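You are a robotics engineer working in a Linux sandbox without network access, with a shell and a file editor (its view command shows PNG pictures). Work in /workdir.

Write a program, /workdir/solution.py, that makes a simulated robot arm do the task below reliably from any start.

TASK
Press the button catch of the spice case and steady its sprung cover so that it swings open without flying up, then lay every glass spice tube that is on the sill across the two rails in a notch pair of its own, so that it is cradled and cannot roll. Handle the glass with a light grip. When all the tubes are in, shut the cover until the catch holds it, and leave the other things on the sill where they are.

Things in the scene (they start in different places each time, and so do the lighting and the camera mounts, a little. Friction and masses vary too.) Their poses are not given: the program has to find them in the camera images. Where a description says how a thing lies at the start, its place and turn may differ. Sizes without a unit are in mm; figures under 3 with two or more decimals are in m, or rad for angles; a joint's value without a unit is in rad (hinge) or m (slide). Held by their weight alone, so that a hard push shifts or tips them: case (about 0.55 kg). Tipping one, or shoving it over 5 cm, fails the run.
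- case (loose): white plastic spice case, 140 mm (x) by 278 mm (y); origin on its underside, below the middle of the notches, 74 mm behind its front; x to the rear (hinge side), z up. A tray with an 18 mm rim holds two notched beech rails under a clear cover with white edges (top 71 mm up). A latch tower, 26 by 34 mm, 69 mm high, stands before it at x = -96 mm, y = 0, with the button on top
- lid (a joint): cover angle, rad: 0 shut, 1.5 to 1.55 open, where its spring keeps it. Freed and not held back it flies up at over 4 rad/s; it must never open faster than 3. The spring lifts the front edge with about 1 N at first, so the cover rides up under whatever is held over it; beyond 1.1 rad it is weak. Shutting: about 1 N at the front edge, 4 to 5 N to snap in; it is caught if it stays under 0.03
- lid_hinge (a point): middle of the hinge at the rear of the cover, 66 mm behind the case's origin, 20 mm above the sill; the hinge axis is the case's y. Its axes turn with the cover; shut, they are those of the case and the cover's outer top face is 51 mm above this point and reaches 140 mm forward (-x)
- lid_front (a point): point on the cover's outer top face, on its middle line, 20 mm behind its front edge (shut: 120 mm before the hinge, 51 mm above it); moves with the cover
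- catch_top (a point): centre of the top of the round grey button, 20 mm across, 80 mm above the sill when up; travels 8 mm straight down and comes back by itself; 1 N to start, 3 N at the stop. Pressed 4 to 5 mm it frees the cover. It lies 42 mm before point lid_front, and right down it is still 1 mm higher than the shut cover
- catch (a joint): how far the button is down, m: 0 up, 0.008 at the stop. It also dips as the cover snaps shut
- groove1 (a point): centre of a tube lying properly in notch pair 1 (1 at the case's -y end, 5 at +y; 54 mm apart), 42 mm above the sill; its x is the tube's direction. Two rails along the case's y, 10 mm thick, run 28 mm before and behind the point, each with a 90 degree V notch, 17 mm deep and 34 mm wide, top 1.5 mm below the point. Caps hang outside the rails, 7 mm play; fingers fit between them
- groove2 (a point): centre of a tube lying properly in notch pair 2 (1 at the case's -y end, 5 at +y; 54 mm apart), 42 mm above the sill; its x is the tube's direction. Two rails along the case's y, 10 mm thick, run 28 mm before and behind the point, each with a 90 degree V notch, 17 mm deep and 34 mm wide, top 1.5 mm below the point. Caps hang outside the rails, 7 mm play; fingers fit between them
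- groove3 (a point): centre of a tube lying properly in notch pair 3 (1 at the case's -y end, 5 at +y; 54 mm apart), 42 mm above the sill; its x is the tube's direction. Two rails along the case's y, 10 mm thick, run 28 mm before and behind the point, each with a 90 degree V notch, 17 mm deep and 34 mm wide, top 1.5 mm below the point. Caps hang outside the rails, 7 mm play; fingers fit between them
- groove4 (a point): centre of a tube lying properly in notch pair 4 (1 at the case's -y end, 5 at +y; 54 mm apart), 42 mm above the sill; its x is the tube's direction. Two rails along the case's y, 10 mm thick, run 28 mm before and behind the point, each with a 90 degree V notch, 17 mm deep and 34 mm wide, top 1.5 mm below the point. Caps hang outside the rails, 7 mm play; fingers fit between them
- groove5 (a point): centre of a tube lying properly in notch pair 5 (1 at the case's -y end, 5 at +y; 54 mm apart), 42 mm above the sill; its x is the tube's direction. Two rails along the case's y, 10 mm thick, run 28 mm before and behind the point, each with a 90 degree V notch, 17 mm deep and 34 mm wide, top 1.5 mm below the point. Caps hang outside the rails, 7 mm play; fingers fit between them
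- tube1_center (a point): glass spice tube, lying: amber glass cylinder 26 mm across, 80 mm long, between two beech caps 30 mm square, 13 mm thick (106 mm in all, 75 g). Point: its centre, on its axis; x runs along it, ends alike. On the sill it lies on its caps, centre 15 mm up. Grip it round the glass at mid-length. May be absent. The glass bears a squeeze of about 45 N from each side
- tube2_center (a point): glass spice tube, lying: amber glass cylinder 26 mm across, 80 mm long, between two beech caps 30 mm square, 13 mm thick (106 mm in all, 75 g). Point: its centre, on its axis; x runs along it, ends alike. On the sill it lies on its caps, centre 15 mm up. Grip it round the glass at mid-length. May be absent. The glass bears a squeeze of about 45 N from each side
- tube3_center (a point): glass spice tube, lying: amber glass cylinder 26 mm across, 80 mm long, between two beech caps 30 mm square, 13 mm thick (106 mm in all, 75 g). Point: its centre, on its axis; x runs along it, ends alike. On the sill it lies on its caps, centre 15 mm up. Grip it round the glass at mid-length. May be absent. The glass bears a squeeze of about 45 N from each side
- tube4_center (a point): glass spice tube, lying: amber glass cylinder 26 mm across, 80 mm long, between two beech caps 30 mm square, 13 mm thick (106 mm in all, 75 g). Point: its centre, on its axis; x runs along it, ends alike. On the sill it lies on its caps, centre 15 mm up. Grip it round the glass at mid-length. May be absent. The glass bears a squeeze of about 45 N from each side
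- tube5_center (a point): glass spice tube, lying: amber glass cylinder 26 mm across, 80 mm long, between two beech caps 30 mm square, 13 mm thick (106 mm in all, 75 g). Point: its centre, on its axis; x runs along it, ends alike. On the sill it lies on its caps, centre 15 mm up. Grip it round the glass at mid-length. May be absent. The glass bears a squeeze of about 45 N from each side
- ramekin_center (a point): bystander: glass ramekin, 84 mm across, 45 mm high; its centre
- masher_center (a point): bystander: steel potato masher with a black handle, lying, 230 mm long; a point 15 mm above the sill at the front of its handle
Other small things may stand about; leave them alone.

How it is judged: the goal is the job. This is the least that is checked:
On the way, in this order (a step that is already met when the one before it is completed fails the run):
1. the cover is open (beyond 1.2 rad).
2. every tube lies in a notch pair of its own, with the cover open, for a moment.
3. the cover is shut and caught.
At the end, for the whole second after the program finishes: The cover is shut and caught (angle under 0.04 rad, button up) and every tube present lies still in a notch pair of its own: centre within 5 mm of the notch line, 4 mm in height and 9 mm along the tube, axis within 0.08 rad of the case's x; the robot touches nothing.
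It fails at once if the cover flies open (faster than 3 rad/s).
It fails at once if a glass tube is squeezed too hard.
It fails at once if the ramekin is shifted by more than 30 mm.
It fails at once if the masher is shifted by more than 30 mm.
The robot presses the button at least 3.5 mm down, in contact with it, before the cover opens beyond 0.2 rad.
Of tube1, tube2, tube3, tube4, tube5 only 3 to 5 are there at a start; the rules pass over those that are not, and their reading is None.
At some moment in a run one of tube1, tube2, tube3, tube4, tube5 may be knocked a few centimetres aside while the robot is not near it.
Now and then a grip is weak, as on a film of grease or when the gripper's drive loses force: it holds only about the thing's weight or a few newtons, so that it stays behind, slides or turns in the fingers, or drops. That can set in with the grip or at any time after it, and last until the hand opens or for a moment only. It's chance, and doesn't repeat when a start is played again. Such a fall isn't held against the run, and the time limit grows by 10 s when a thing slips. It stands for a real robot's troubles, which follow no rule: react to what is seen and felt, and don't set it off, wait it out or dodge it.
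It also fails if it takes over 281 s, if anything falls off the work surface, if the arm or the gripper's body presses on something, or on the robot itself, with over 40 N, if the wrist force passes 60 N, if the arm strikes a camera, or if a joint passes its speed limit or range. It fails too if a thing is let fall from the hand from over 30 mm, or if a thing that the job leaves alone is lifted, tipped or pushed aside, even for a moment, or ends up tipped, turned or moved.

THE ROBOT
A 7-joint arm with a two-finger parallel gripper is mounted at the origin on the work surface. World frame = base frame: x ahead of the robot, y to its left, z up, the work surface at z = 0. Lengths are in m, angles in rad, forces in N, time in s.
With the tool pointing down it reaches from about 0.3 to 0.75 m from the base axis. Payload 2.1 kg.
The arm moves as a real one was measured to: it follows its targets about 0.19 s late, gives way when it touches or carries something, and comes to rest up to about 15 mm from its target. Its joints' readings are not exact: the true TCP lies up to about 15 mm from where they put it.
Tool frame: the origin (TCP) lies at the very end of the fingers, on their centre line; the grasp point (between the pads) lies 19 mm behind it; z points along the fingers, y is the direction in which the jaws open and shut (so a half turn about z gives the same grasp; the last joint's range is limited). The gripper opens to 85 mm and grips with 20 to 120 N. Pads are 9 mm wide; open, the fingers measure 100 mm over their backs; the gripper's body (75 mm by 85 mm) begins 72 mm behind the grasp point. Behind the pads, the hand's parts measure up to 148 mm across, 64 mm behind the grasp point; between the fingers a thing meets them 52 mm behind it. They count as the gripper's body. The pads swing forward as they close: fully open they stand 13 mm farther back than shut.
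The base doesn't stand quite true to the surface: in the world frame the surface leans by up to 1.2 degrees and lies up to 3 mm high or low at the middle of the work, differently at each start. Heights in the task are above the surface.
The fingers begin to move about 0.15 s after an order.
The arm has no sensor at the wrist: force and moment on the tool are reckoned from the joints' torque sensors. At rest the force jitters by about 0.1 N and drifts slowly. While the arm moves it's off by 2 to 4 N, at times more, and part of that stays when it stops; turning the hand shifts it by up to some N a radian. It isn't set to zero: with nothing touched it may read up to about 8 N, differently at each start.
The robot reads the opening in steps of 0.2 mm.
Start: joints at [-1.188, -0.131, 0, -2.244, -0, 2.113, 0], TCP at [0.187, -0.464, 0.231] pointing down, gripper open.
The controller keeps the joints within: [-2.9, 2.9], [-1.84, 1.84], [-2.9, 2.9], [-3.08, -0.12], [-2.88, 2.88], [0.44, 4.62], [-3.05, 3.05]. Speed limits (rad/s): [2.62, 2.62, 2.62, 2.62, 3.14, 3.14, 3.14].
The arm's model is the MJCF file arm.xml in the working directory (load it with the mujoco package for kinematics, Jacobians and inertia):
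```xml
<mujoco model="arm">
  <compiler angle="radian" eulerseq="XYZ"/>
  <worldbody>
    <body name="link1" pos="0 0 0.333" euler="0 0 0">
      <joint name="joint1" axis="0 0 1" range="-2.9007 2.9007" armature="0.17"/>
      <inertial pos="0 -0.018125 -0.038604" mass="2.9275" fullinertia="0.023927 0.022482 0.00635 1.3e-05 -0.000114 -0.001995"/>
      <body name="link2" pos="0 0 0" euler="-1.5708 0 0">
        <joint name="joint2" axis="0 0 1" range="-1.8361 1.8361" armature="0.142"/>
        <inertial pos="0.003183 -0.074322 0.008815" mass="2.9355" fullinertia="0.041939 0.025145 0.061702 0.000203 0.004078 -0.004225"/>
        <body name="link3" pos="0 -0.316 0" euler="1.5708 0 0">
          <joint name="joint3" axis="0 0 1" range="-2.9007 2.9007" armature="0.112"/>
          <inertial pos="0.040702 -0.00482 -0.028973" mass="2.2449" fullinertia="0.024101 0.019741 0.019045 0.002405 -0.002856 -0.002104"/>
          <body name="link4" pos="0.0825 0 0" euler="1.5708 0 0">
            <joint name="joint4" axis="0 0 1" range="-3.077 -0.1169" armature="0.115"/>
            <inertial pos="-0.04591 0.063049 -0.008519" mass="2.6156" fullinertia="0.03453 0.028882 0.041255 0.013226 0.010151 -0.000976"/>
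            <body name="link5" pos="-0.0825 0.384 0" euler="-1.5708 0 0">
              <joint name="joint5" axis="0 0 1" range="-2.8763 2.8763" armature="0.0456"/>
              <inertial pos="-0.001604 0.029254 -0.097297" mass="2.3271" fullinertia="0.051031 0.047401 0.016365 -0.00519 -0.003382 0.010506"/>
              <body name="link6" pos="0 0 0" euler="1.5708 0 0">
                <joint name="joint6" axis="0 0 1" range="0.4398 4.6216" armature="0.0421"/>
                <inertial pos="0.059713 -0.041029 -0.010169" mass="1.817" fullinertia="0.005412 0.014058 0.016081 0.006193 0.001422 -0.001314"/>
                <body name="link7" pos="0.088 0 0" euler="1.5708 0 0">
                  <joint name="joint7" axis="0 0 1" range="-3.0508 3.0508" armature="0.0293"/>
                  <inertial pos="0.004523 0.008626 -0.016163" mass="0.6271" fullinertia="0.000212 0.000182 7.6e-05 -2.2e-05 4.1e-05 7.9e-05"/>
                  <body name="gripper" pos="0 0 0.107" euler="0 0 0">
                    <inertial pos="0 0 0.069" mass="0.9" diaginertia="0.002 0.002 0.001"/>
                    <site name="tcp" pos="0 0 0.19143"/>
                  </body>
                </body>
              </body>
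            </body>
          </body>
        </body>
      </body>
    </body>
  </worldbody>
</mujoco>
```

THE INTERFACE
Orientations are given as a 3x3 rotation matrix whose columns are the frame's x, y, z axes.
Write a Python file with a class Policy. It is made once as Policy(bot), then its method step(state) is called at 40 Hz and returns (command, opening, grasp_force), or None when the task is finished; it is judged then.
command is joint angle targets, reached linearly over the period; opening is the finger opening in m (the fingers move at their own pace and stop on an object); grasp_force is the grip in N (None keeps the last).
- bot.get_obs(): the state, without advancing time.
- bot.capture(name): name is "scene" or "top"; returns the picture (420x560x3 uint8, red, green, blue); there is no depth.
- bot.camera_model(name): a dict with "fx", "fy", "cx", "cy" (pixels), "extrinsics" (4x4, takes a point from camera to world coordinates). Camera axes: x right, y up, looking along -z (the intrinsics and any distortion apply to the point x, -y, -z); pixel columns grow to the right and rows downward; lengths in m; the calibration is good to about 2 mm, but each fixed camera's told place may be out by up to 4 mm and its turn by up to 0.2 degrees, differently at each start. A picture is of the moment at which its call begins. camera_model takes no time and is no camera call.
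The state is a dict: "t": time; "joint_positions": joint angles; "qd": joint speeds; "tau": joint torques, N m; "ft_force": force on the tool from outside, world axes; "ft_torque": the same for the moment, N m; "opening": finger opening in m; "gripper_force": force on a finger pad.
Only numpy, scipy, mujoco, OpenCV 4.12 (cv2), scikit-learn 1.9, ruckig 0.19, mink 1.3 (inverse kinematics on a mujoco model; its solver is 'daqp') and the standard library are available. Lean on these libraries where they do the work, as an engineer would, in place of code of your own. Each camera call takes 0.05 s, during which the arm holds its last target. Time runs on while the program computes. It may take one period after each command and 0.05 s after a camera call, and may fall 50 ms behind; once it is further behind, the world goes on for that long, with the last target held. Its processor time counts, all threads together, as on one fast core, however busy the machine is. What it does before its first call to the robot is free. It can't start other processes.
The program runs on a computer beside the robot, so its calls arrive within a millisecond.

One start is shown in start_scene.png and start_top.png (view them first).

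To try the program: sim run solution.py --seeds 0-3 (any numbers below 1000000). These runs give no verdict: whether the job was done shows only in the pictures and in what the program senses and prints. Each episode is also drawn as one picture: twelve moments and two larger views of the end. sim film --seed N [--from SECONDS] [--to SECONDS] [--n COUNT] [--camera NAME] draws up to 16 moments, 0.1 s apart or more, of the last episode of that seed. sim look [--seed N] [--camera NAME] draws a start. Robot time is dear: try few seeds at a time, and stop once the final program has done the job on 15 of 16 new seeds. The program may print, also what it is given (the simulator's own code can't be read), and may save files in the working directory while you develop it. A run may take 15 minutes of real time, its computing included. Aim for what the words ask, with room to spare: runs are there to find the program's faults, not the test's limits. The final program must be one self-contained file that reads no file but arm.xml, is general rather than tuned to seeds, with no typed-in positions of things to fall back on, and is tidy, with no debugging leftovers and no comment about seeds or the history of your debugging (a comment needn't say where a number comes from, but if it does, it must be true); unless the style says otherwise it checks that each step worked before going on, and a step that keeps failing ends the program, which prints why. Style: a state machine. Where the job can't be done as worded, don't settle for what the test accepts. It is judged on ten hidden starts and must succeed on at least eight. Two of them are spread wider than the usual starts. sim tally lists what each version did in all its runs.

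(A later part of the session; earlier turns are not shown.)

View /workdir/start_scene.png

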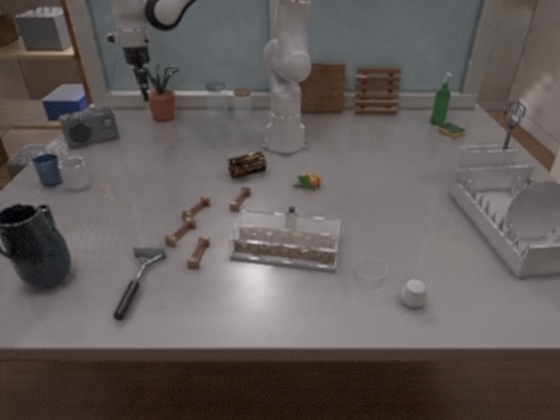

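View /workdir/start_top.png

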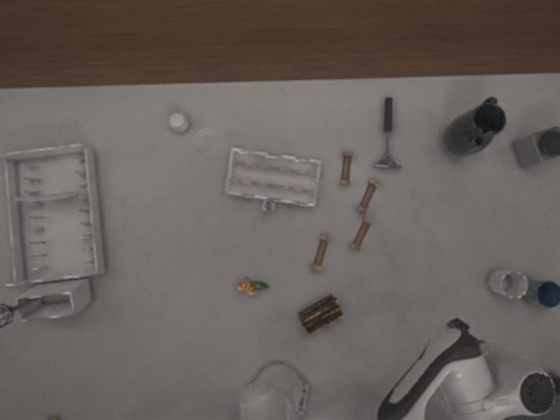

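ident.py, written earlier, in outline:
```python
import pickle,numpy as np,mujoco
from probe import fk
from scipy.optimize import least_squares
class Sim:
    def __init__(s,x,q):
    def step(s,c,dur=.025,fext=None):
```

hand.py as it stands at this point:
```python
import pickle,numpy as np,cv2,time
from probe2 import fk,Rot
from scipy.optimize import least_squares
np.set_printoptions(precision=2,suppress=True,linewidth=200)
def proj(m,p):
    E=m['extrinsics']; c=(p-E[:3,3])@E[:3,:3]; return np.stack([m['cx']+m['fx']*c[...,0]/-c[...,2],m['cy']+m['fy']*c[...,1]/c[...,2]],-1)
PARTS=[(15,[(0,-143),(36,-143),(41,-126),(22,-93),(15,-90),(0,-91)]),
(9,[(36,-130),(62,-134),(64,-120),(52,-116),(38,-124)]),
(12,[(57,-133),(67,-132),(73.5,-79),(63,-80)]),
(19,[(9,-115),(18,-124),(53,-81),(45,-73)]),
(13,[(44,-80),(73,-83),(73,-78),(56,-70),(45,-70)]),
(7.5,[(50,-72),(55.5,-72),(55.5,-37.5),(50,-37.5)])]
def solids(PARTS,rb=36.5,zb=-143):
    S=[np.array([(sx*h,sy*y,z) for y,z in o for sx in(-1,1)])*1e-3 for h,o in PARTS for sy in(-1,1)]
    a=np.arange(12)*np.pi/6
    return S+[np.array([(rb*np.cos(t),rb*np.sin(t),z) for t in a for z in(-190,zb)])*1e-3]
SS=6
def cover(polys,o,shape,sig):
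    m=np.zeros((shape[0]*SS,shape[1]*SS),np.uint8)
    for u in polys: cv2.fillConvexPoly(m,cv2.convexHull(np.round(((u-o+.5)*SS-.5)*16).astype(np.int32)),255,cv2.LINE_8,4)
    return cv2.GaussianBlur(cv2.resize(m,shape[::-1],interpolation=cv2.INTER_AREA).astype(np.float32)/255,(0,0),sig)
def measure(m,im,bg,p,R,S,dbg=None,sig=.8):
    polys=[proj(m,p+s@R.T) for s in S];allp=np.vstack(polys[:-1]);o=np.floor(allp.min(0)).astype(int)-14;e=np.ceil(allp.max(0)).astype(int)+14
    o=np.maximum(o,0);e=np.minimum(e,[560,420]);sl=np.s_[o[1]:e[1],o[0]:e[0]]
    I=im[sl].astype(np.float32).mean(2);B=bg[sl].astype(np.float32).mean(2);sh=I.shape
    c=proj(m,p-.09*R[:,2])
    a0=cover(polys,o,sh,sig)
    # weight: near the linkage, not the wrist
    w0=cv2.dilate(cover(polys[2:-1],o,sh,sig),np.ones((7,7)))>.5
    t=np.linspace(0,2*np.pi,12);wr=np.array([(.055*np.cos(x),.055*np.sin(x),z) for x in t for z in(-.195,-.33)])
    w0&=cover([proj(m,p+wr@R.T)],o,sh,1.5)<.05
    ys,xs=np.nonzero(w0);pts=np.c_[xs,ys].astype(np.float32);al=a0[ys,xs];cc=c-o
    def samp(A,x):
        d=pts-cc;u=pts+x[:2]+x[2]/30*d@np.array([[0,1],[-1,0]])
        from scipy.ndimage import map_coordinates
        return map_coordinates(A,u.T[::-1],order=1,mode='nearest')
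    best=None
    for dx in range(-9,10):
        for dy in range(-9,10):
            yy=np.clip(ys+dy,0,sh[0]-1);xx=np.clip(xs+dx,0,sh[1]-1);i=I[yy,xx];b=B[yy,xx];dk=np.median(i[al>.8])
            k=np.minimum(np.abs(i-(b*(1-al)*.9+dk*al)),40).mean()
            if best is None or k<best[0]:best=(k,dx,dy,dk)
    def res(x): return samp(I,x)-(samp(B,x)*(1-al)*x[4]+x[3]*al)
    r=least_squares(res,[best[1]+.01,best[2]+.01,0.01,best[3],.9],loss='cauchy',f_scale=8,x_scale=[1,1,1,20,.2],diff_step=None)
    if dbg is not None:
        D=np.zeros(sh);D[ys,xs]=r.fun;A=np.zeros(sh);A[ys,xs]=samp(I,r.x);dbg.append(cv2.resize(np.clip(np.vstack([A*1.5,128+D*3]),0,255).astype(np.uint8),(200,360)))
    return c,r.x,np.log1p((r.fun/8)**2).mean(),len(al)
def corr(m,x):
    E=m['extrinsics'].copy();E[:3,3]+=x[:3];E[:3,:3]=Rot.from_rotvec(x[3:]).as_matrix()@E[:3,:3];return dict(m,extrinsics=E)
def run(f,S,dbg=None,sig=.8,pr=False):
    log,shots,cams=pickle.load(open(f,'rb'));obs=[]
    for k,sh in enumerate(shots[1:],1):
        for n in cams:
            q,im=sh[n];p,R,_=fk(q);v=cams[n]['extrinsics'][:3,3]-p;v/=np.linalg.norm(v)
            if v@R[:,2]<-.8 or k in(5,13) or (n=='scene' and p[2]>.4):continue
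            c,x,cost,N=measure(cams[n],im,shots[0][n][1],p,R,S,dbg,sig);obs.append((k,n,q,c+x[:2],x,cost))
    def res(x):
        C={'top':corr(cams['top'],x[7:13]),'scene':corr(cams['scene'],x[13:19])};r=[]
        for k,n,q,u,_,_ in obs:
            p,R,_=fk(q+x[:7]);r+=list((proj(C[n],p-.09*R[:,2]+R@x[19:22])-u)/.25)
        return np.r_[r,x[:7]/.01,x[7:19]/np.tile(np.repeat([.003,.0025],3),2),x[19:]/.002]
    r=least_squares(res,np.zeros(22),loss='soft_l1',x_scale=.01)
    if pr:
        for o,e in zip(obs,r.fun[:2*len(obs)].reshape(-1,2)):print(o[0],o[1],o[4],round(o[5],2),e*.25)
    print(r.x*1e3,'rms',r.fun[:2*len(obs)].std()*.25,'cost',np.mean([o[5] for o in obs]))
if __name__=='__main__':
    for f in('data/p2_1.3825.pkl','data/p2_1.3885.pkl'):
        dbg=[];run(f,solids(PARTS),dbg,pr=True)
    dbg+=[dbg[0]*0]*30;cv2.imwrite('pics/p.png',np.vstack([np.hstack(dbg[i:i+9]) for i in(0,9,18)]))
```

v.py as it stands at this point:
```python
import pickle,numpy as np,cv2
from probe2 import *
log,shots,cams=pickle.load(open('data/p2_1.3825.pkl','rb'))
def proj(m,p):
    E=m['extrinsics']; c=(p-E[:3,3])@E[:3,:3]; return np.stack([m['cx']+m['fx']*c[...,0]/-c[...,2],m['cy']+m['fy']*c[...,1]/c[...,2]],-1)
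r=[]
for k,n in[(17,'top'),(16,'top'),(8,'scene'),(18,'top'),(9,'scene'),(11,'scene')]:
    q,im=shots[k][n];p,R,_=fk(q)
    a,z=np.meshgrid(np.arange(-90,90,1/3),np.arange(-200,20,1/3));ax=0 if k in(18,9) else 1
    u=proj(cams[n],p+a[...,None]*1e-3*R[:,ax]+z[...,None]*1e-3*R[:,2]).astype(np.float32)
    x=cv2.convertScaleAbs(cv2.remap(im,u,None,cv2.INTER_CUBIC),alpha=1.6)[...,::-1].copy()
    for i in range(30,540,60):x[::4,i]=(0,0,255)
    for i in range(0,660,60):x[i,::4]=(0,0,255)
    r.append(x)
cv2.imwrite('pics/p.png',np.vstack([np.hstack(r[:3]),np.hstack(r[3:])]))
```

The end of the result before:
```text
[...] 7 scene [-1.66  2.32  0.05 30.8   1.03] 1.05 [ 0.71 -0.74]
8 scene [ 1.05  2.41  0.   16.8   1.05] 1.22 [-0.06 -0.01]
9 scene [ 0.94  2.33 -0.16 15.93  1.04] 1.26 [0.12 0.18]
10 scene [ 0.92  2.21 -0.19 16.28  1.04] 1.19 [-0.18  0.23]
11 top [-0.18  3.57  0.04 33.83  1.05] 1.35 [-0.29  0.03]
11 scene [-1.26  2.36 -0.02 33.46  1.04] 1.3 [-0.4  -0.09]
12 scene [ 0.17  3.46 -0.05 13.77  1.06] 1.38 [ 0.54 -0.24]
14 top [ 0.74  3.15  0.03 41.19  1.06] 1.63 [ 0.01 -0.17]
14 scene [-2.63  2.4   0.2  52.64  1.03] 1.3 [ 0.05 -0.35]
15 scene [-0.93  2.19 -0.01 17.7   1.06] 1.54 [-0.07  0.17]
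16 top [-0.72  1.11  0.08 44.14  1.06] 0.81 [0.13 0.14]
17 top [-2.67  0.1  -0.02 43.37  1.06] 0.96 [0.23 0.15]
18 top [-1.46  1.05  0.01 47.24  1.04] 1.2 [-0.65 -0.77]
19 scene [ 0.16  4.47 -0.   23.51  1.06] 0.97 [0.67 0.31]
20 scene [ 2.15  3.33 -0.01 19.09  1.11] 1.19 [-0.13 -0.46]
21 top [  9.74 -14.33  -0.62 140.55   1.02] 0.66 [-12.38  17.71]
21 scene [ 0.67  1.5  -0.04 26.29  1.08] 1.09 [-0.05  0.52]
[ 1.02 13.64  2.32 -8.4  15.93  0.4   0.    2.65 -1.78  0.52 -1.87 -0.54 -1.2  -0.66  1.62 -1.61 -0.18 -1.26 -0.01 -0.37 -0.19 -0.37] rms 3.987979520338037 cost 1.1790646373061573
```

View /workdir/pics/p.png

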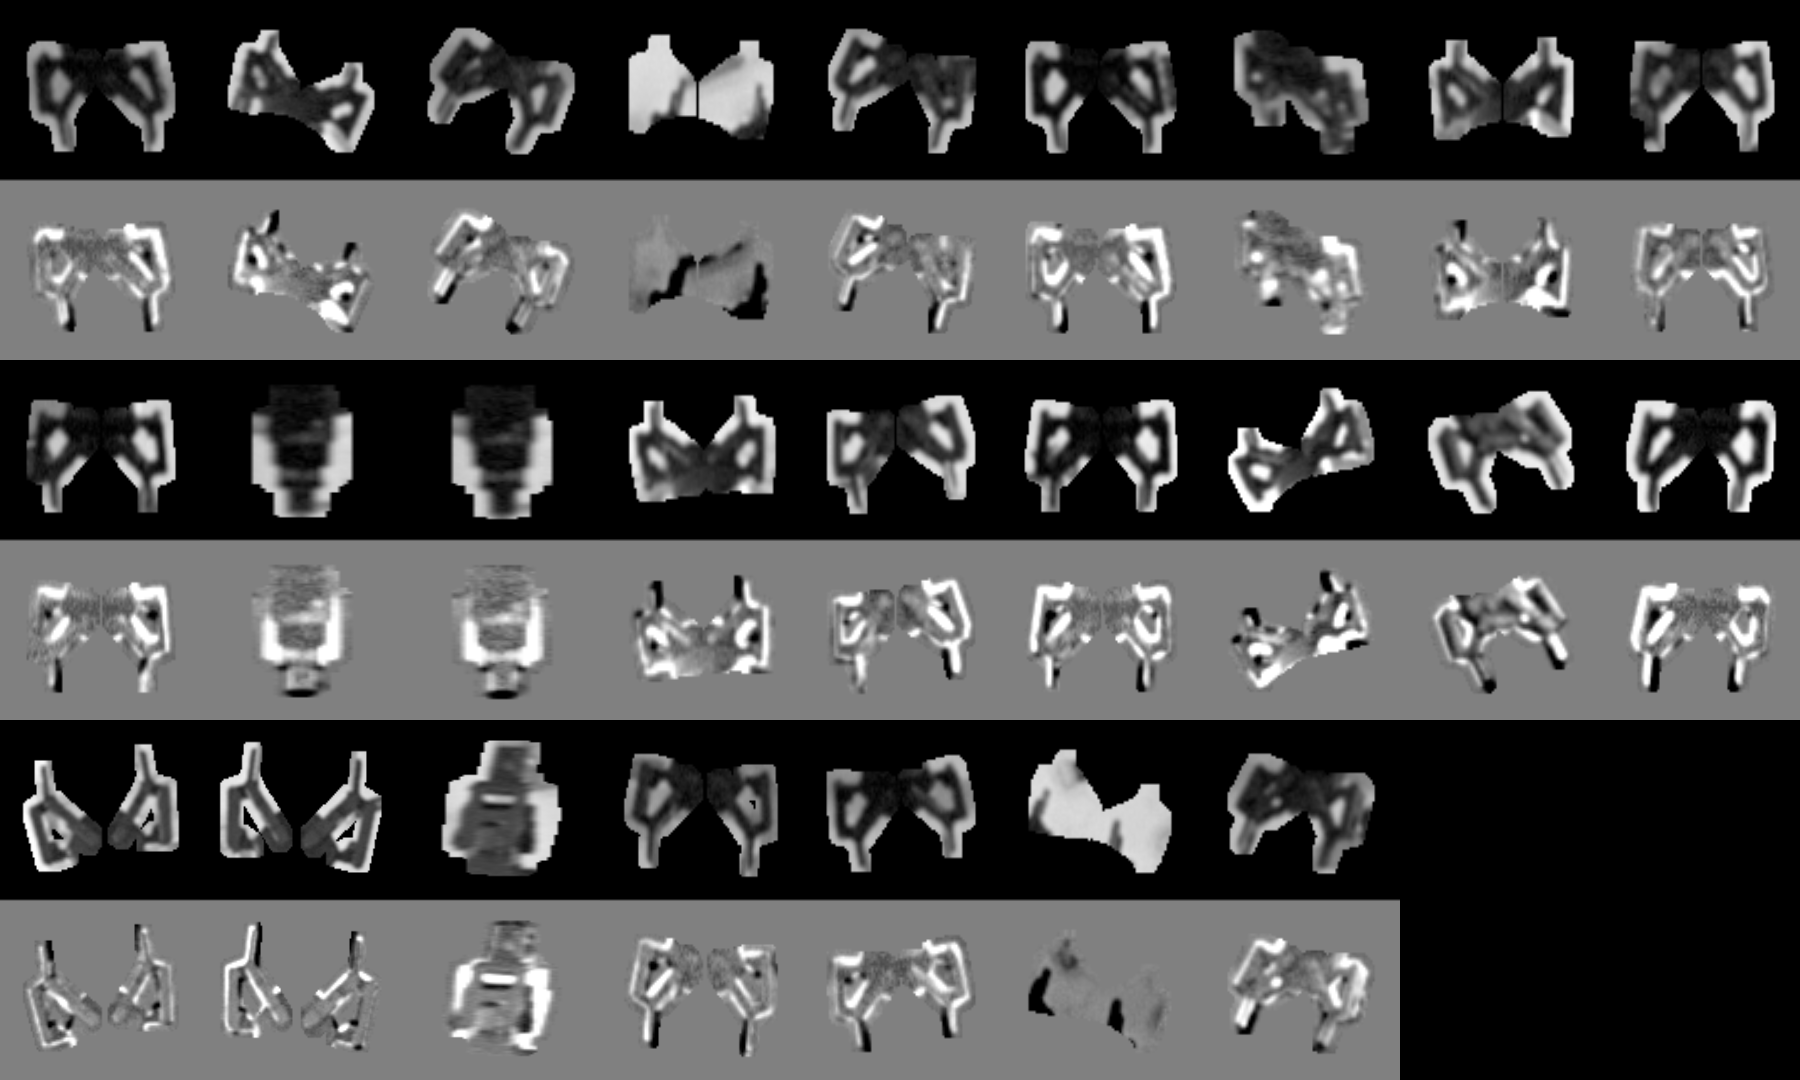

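```bash
cd /workdir; sed -i 's/dk=np.median(i\[al>.8\])/dk=min(np.median(i[al>.8]),.45*np.median(b))/' hand.py; cat > hand2.py <<'E'
from hand import *
import hand
from multiprocessing import Pool
from scipy.ndimage import map_coordinates
from ident import GRAV
hand.SS=SS=8
FS=('data/p2_1.3825.pkl','data/p2_1.3885.pkl')
V=[];S0=solids(PARTS)
for fi,f in enumerate(FS):
    log,shots,cams=pickle.load(open(f,'rb'))
    for k,sh in enumerate(shots[1:],1):
        for n in cams:
            q,im=sh[n];p,R,_=fk(q);m=cams[n];v=m['extrinsics'][:3,3]-p;v/=np.linalg.norm(v)
            if v@R[:,2]<-.8 or k in(5,13) or (n=='scene' and p[2]>.4):continue
            c,x,_,_=measure(m,im,shots[0][n][1],p,R,S0)
            polys=[proj(m,p+s@R.T)+x[:2] for s in S0];allp=np.vstack(polys[:-1]);o=np.floor(allp.min(0)).astype(int)-5;e=np.ceil(allp.max(0)).astype(int)+5
            sl=np.s_[o[1]:e[1],o[0]:e[0]];I=im[sl].astype(np.float32).mean(2);B=shots[0][n][1][sl].astype(np.float32).mean(2)
            w=cv2.dilate(cover(polys[:-1],o,I.shape,.8),np.ones((7,7)))>.5
            t=np.linspace(0,2*np.pi,12);wr=np.array([(.055*np.cos(a),.055*np.sin(a),z) for a in t for z in(-.195,-.33)])
            w&=cover([proj(m,p+wr@R.T)+x[:2]],o,I.shape,1.5)<.05
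            V.append(dict(fi=fi,k=k,n=n,q=q,m=m,p=p,R=R,o=o,I=I,B=B,w=w,x=np.r_[x[:2],x[3],x[4]],c=c))
def unpack(s):
    P=[];i=0
    for h,o in PARTS: n=2*len(o);P.append((s[i],s[i+1:i+1+n].reshape(-1,2)));i+=n+1
    return P
s0=np.r_[np.concatenate([np.r_[h,np.ravel(o)] for h,o in PARTS]),36.5,-143,8,10]
def rv(v,S,s,x):
    a=cover([proj(v['m'],v['p']+b@v['R'].T)+x[:2] for b in S],v['o'],v['I'].shape,s[-2]/10)[v['w']];g=s[-1]/10
    r=(v['I'][v['w']]-((v['B'][v['w']]*x[3])**g*(1-a)+abs(x[2])**g*a+1e-3)**(1/g))/8
    return np.sign(r)*np.sqrt(np.log1p(r*r))
def rall(a):
    s,X=a;S=solids(unpack(s),s[-4],s[-3]);return np.r_[np.concatenate([rv(v,S,s,x) for v,x in zip(V,X)]),(s-s0)*2]
def fitv(a):
    i,s,x=a;S=solids(unpack(s),s[-4],s[-3]);st=np.array([.25,.25,2,.02])
    for it in range(5):
        r=rv(V[i],S,s,x);J=np.array([rv(V[i],S,s,x+d)-rv(V[i],S,s,x-d) for d in np.diag(st)]).T/2/st;x=x-np.linalg.lstsq(J,r,rcond=None)[0]
    return x
if __name__=='__main__':
    s=s0.copy();X=[v['x'] for v in V]
    with Pool(4) as P:
        for it in range(10):
            X=P.map(fitv,[(i,s,X[i]) for i in range(len(V))]);r=rall((s,X));print((r*r).mean(),s[-4:],flush=True)
            E=np.eye(len(s))*.6;J=(np.array(P.map(rall,[(s+d,X) for d in E]))-np.array(P.map(rall,[(s-d,X) for d in E]))).T/1.2
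            s=s-np.linalg.solve(J.T@J,J.T@r)
    for h,o in unpack(s):print(round(h,1),o.round(1).tolist())
    pickle.dump((s,[(v['fi'],v['k'],v['n'],v['q'],v['c']+x[:2]) for v,x in zip(V,X)]),open('data/handfit.pkl','wb'))
E
OMP_NUM_THREADS=1 OPENBLAS_NUM_THREADS=1 python hand2.py
cat > hand3.py <<'E'
from hand import *
from ident import GRAV
FS=('data/p2_1.3825.pkl','data/p2_1.3885.pkl')
s,obs=pickle.load(open('data/handfit.pkl','rb'));L=[pickle.load(open(f,'rb')) for f in FS]
O=[]
for fi,k,n,q,u in obs:
    log=L[fi][0];Q=np.array([l[0]['joint_positions'] for l in log]);T=np.array([l[0]['t'] for l in log]);ends=np.r_[np.nonzero(np.diff(T)>.1)[0],len(T)-1];i=ends[k-1]
    b=np.zeros(7)
    for d in np.diff(Q[:i+1],axis=0): b=np.clip(b+d/.002,-1,1)
    O.append((fi,k,n,q,u,GRAV(q).copy(),b,log[i][0]['tau']-GRAV(q)))
for use in([0,0,0],[1,0,0],[0,1,0],[1,1,0],[1,0,1]):
    def res(X):
        r=[];pr=[]
        for fi,k,n,q,u,g,b,tf in O:
            x=X[19*fi:];c=corr(L[fi][2][n],x[7:13] if n=='top' else x[13:19]);y=X[38:]
            p,R,_=fk(q+x[:7]-use[0]*y[3:10]*g/10-use[1]*y[10:17]*b-use[2]*y[17:24]*tf);r+=list((proj(c,p-.09*R[:,2]+R@y[:3])-u)/.15)
        sg=np.r_[[.01]*7,np.tile(np.repeat([.003,.0025],3),2)]
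        return np.r_[r,X/np.r_[sg,sg,[.002]*3,[.01]*7,[.003]*7,[.003]*7]]
    r=least_squares(res,np.zeros(62),loss='soft_l1',x_scale=.01);e=r.fun[:2*len(O)]*.15
    print(use,'rms',e.std(),np.median(abs(e)));print(r.x[:19]*1e3);print(r.x[19:38]*1e3);print(r.x[38:]*1e3)
    if use==[1,1,0]:print([(o[1],o[2][0],*x.round(2).tolist()) for o,x in zip(O,e.reshape(-1,2))])
E
python hand3.py
```

```text
1.0560905839895087 [  36.5 -143.     8.    10. ]
0.8779740419398129 [  36.243 -143.143    9.618   11.023]
0.7844705480152218 [  36.128 -143.274    9.843   13.039]
0.7397362370436454 [  36.144 -143.245    9.727   15.122]
0.7127023823527816 [  36.139 -143.152    9.576   16.607]
0.7007056527502579 [  36.118 -143.127    9.408   17.77 ]
0.6948331872192729 [  36.094 -143.127    9.273   18.649]
0.6916979340421525 [  36.047 -143.139    9.196   19.043]
0.6888553298078661 [  36.018 -143.167    9.132   19.374]
0.6884307354911244 [  35.984 -143.21     9.098   19.445]
8.7 [[-0.3, -143.0], [34.0, -142.0], [41.3, -119.9], [21.7, -93.5], [12.4, -87.8], [0.1, -90.3]]
4.1 [[37.0, -127.1], [63.0, -131.3], [65.4, -118.9], [55.2, -109.1], [38.8, -125.0]]
11.7 [[56.7, -131.4], [66.5, -130.0], [73.2, -78.0], [61.8, -79.5]]
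15.7 [[6.9, -113.0], [16.5, -124.2], [49.2, -80.3], [42.1, -76.3]]
9.7 [[42.1, -78.9], [73.3, -81.9], [72.2, -75.6], [54.1, -70.0], [44.5, -67.2]]
7.3 [[48.7, -72.1], [55.5, -71.7], [54.2, -36.0], [46.4, -34.8]]
[0, 0, 0] rms 0.1754522310271886 0.06105144591238343
[ 1.758 10.896  1.636 -4.41  16.583  6.35   0.007  0.041 -0.711 -1.396  3.138 -1.112 -0.487 -0.25   1.059  0.481  0.827  0.73  -0.463]
[ 0.238 13.451  1.417 -4.036 17.286  6.415 -0.007  1.793 -1.562  0.115 -3.881 -0.463 -0.288  1.307  0.814  2.469 -1.028  0.826 -0.128]
[-0.089  0.151 -2.968  0.     0.     0.     0.     0.     0.     0.     0.     0.     0.     0.     0.     0.     0.     0.     0.     0.     0.     0.     0.     0.   ]
[1, 0, 0] rms 0.17528254204552532 0.05719334140859189
[ 1.22   6.497  2.195 -6.623 16.539  4.009  0.006 -1.161 -0.745 -1.363  3.224 -2.005 -0.42  -0.479  1.079  0.047  0.857  1.289 -0.483]
[-0.22   8.55   1.871 -6.589 17.262  4.309 -0.006  0.4   -1.665  0.143 -3.763 -1.47  -0.211  1.111  0.822  1.817 -1.013  1.774 -0.155]
[-0.13   0.136 -2.811 -0.     0.813 -2.078 -0.74  -0.178 -5.212 -0.     0.     0.     0.     0.     0.     0.     0.     0.     0.     0.     0.     0.     0.     0.   ]
[0, 1, 0] rms 0.17262793241358623 0.0572779559495018
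[ 1.762 11.069  1.859 -4.356 16.704  6.218  0.001  0.013 -0.698 -1.514  3.183 -1.138 -0.37  -0.361  0.98   0.319  0.999  0.81  -0.511]
[-0.074 13.675  1.997 -3.924 17.467  6.381 -0.001  1.799 -1.573 -0.055 -3.802 -0.481 -0.133  1.268  0.744  2.287 -0.863  0.956 -0.192]
[-0.066  0.18  -3.015 -0.     0.    -0.     0.     0.     0.    -0.     0.111  0.178 -0.132  0.033  0.071 -0.319  0.006  0.     0.     0.     0.     0.     0.     0.   ]
[1, 1, 0] rms 0.1688503838225735 0.05914272137080445
[ 0.938  5.504  2.623 -8.429 16.607  4.19   0.001 -1.343 -0.613 -1.263  3.143 -2.192 -0.254 -0.355  0.975 -0.118  0.934  1.454 -0.579]
[-0.74   7.541  2.549 -8.403 17.371  4.592 -0.001  0.279 -1.58   0.182 -3.797 -1.608 -0.008  1.273  0.732  1.628 -0.969  1.999 -0.257]
[-0.082  0.136 -2.579 -0.     0.972 -2.049 -1.501  0.376 -5.219 -0.     0.096  0.321 -0.081  0.161  0.038 -0.004  0.004  0.     0.     0.     0.     0.     0.     0.   ]
[(1, 's', -0.03, -0.01), (2, 't', -0.0, -0.07), (2, 's', 0.04, -0.13), (3, 't', 0.17, 0.07), (3, 's', -0.02, 0.01), (4, 's', 0.0, 0.05), (6, 's', -0.26, 0.14), (7, 't', 0.01, 0.01), (7, 's', -0.15, 0.11), (8, 's', -0.01, 0.03), (9, 's', 0.03, -0.75), (10, 's', 0.02, -0.58), (11, 't', -0.06, -0.01), (11, 's', -0.09, 0.06), (12, 's', -0.05, 0.06), (14, 't', 0.07, 0.03), (14, 's', 0.21, -0.06), (15, 's', 0.01, -0.01), (16, 't', -0.09, -0.07), (17, 't', 0.02, -0.09), (18, 't', 0.05, 0.76), (19, 's', 0.08, 0.05), (20, 's', 0.06, 0.07), (21, 't', -0.28, -0.04), (21, 's', 0.06, -0.05), (1, 's', -0.07, 0.01), (2, 't', 0.0, -0.0), (2, 's', 0.03, -0.03), (3, 't', 0.2, -0.06), (3, 's', -0.12, -0.02), (4, 's', -0.04, -0.02), (6, 's', 0.08, -0.01), (7, 't', 0.02, 0.02), (7, 's', 0.01, 0.07), (8, 's', -0.0, 0.01), (9, 's', 0.09, -0.62), (10, 's', -0.0, -0.47), (11, 't', -0.13, 0.03), (11, 's', -0.08, 0.06), (12, 's', 0.05, 0.03), (14, 't', 0.08, 0.0), (14, 's', 0.09, -0.12), (15, 's', -0.08, 0.13), (16, 't', -0.04, -0.05), (17, 't', 0.14, -0.14), (18, 't', -0.11, 0.36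), (19, 's', 0.06, 0.1), (20, 's', -0.11, 0.14), (21, 't', -0.09, 0.0), (21, 's', 0.07, -0.01)]
[1, 0, 1] rms 0.14899146744507233 0.06466892689047654
[ 1.681  7.552  1.751 -3.983 16.92   5.79   0.    -1.008 -0.565 -2.27   3.084 -1.492 -0.762 -1.819  1.148 -0.008  0.992  0.841 -0.315]
[ 1.254 10.248  0.768 -3.313 16.828  6.213 -0.     0.636 -1.348 -0.483 -3.851 -1.057 -0.252  0.112  0.74   1.957 -0.58   1.16  -0.198]
[-0.079  0.144 -3.169  0.     0.646 -3.424  1.444  0.351 -3.106 -0.    -0.     0.    -0.     0.     0.     0.    -0.     0.233  0.109 -0.303 -0.019 -1.465 -0.083  0.002]
```

```bash
cd /workdir; cat > v.py <<'E'
import pickle,numpy as np,cv2
from hand import proj
rows=[]
for s,c in[(1,(.56,.03)),(6,(.6,-.06)),(12,(.6,.13)),(22,(.56,-.1))]:
    d=pickle.load(open(f'data/s{s}.pkl','rb'));r=[]
    for n in('top','scene'):
        im=np.mean(d[n]['im'],0).astype(np.float32);u=proj(d[n]['m'],np.array([*c,.03])).astype(int)
        L=np.log(im+4);ch=L[...,0]-L[...,2];sl=np.s_[u[1]-42:u[1]+42,u[0]-80:u[0]+80]
        r+=[im[sl][...,::-1]*1.5,np.repeat(((ch[sl]-np.median(ch[sl]))*400+50)[...,None],3,2)]
    rows.append(cv2.resize(np.clip(np.hstack(r),0,255).astype(np.uint8),None,fx=3,fy=3,interpolation=cv2.INTER_CUBIC))
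cv2.imwrite('pics/p.png',np.vstack(rows))
E
python v.py
```

View /workdir/pics/p.png

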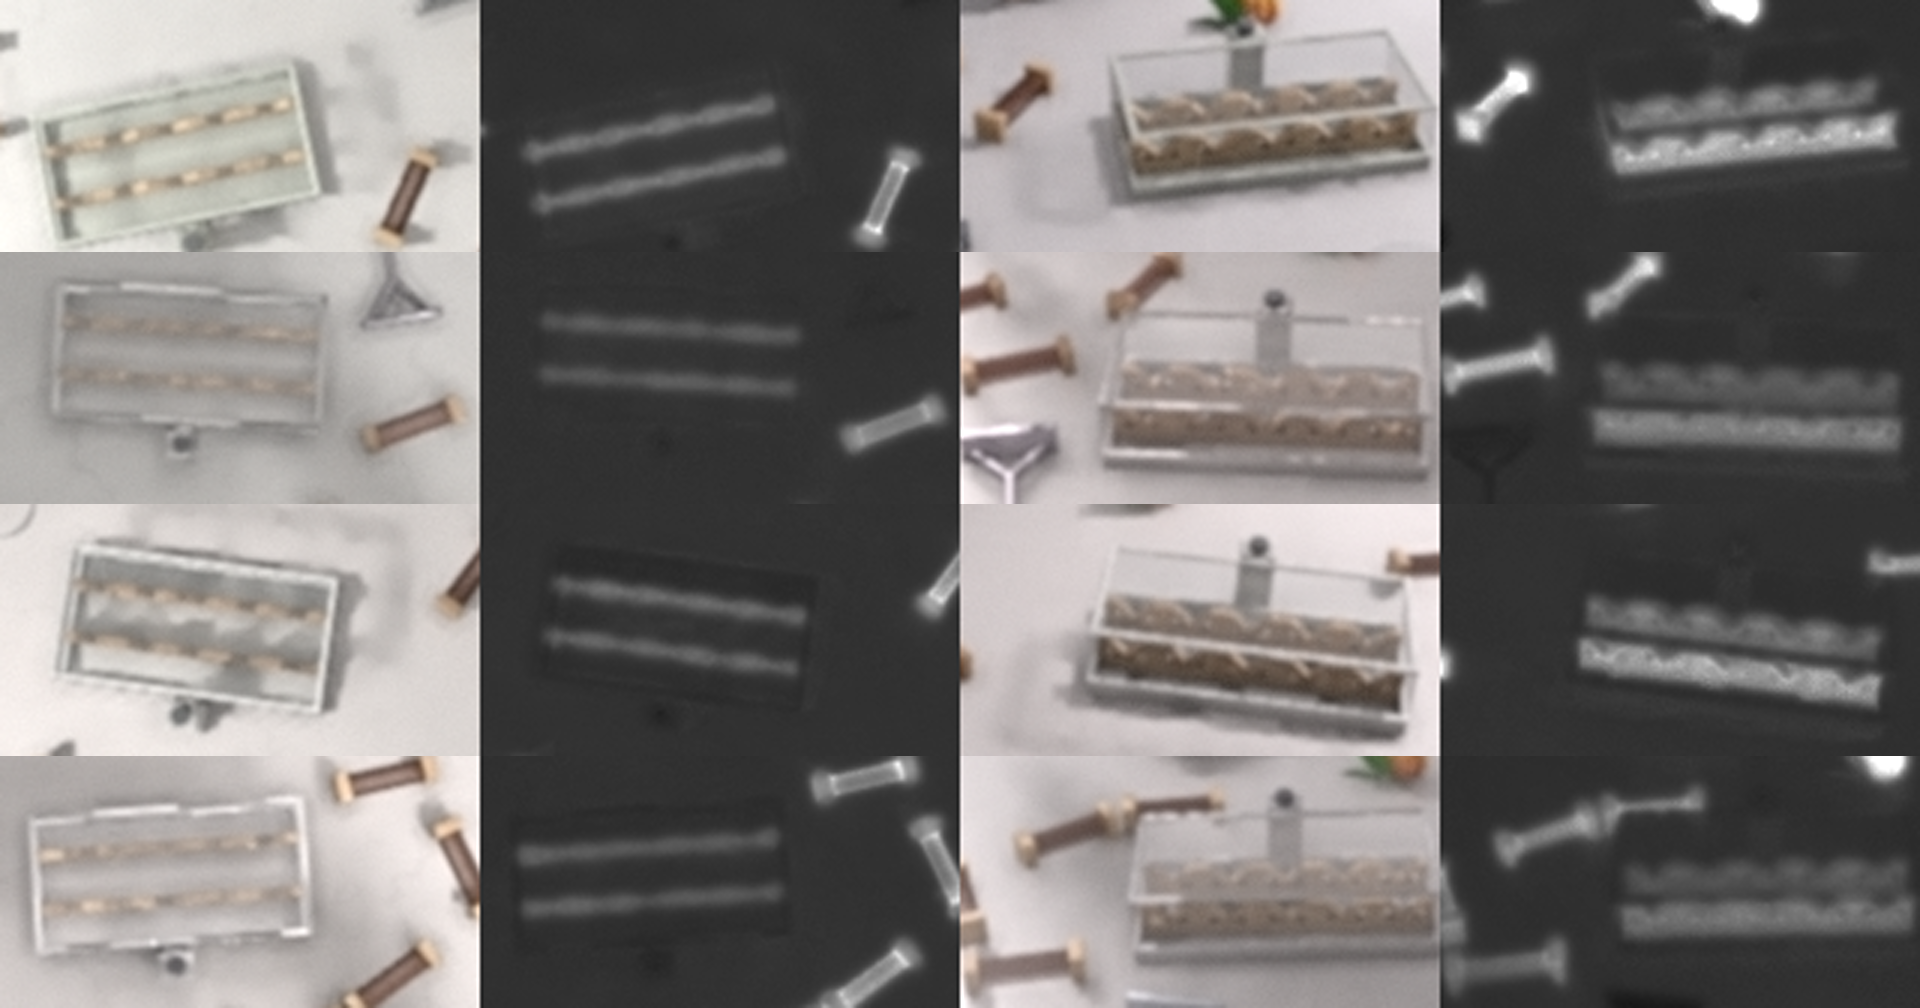

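```bash
cd /workdir; cat > v.py <<'E'
import pickle,numpy as np,cv2
rows=[]
for s in(0,1,6,12,18,22):
    d=pickle.load(open(f'data/s{s}.pkl','rb'));r=[]
    for n in('top','scene'):
        im=np.mean(d[n]['im'],0).astype(np.float32);L=(im/255)**2.2
        sl=np.s_[120:320,120:440] if n=='top' else np.s_[130:330,120:440]
        L=L[sl];L=L/np.median(L/L.sum(2,keepdims=True),(0,1));l=np.log(L+.01)/2.2
        a=l[...,0]-l[...,1];b=l[...,1]-l[...,2]
        r+=[(a+b)*400+60,(a-.8*b)*900+60]
    rows.append(np.hstack(r))
cv2.imwrite('pics/p.png',cv2.resize(np.clip(np.vstack(rows),0,255).astype(np.uint8),None,fx=1.3,fy=1.3))
E
python v.py
```

View /workdir/pics/p.png

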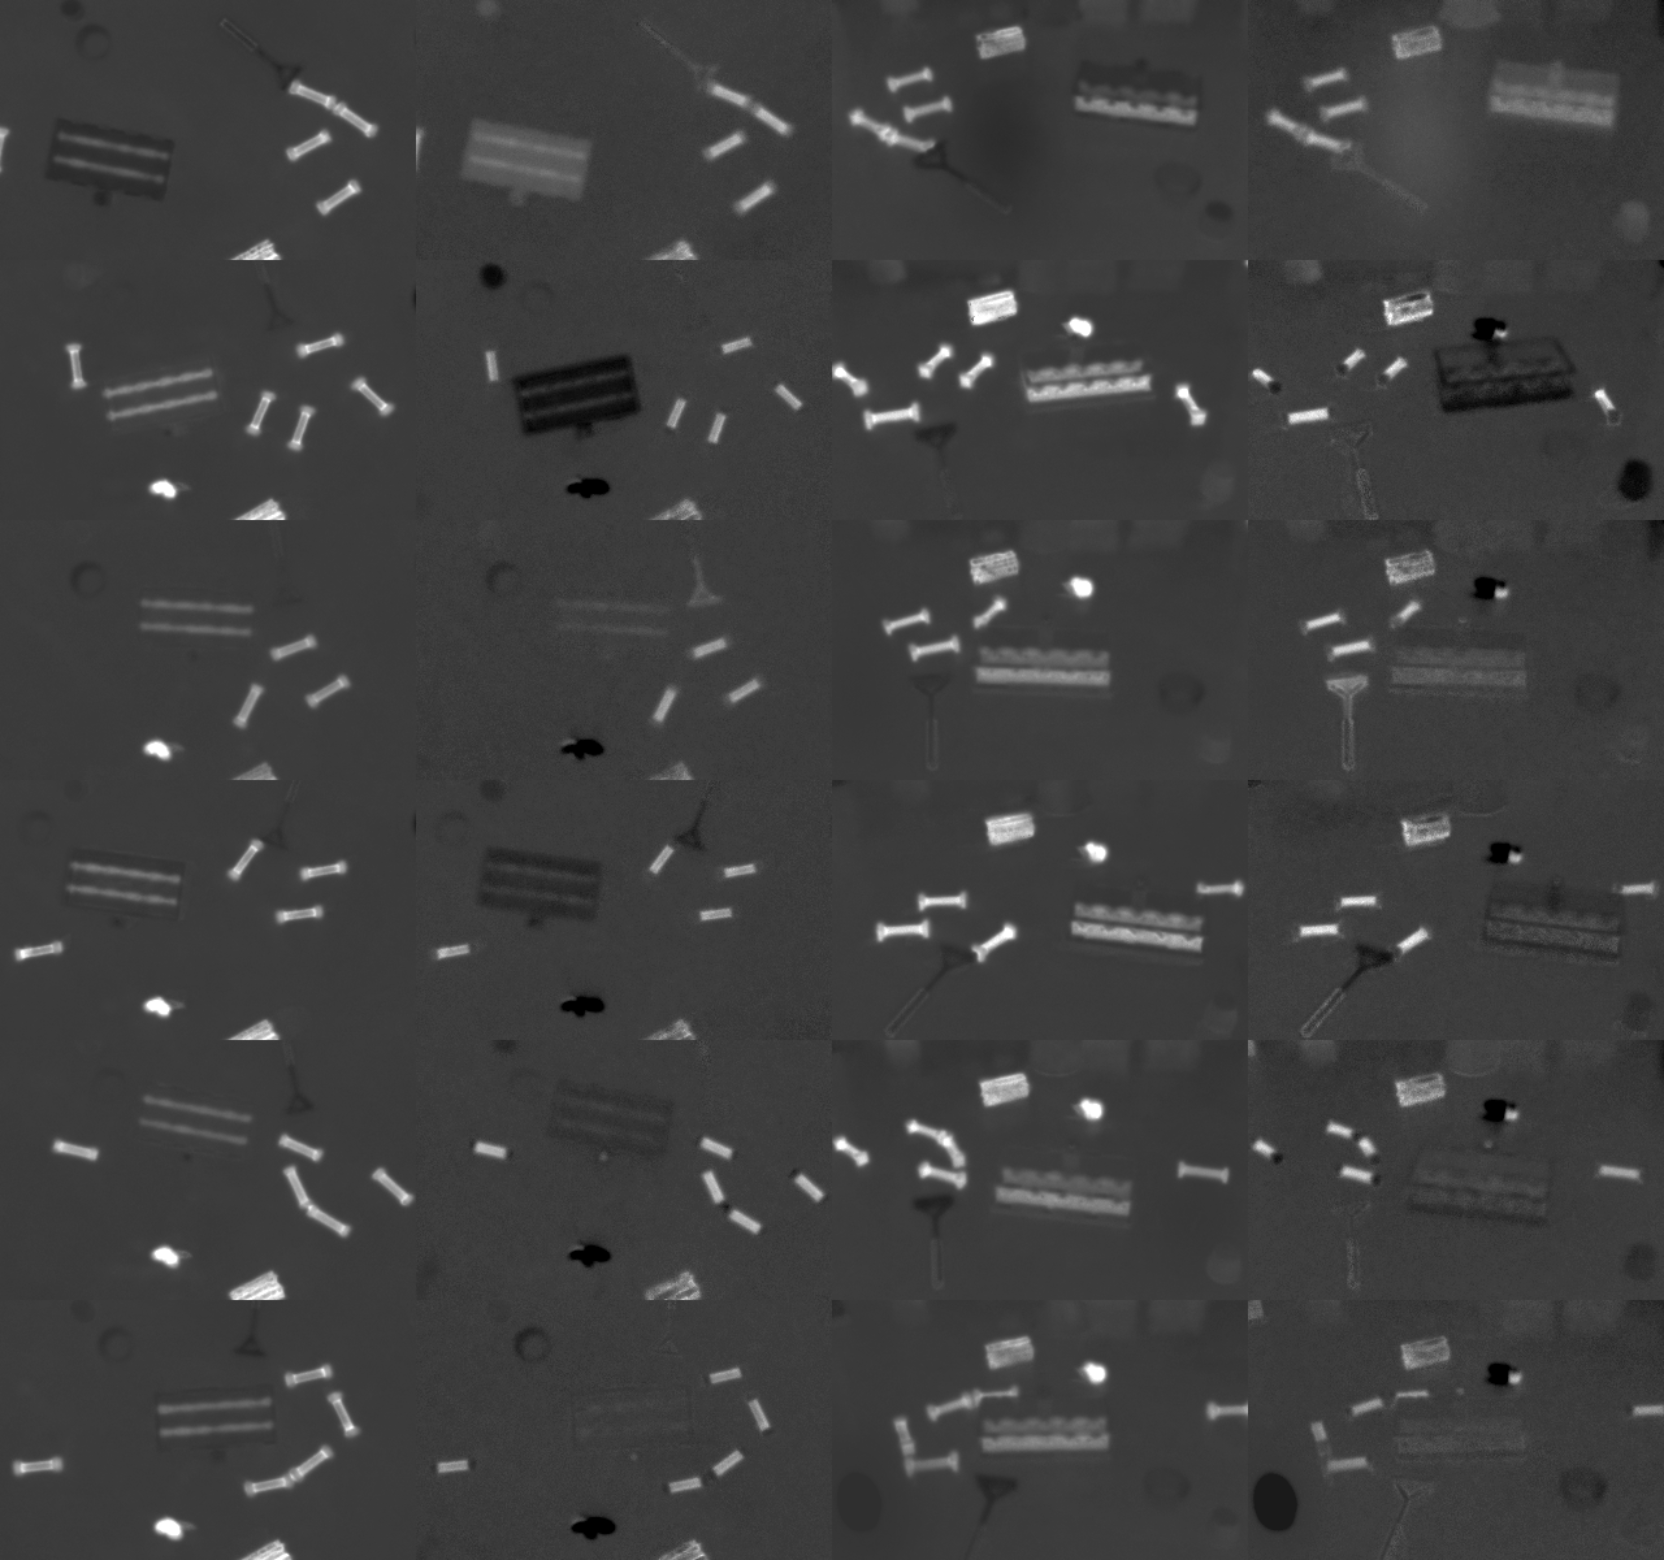

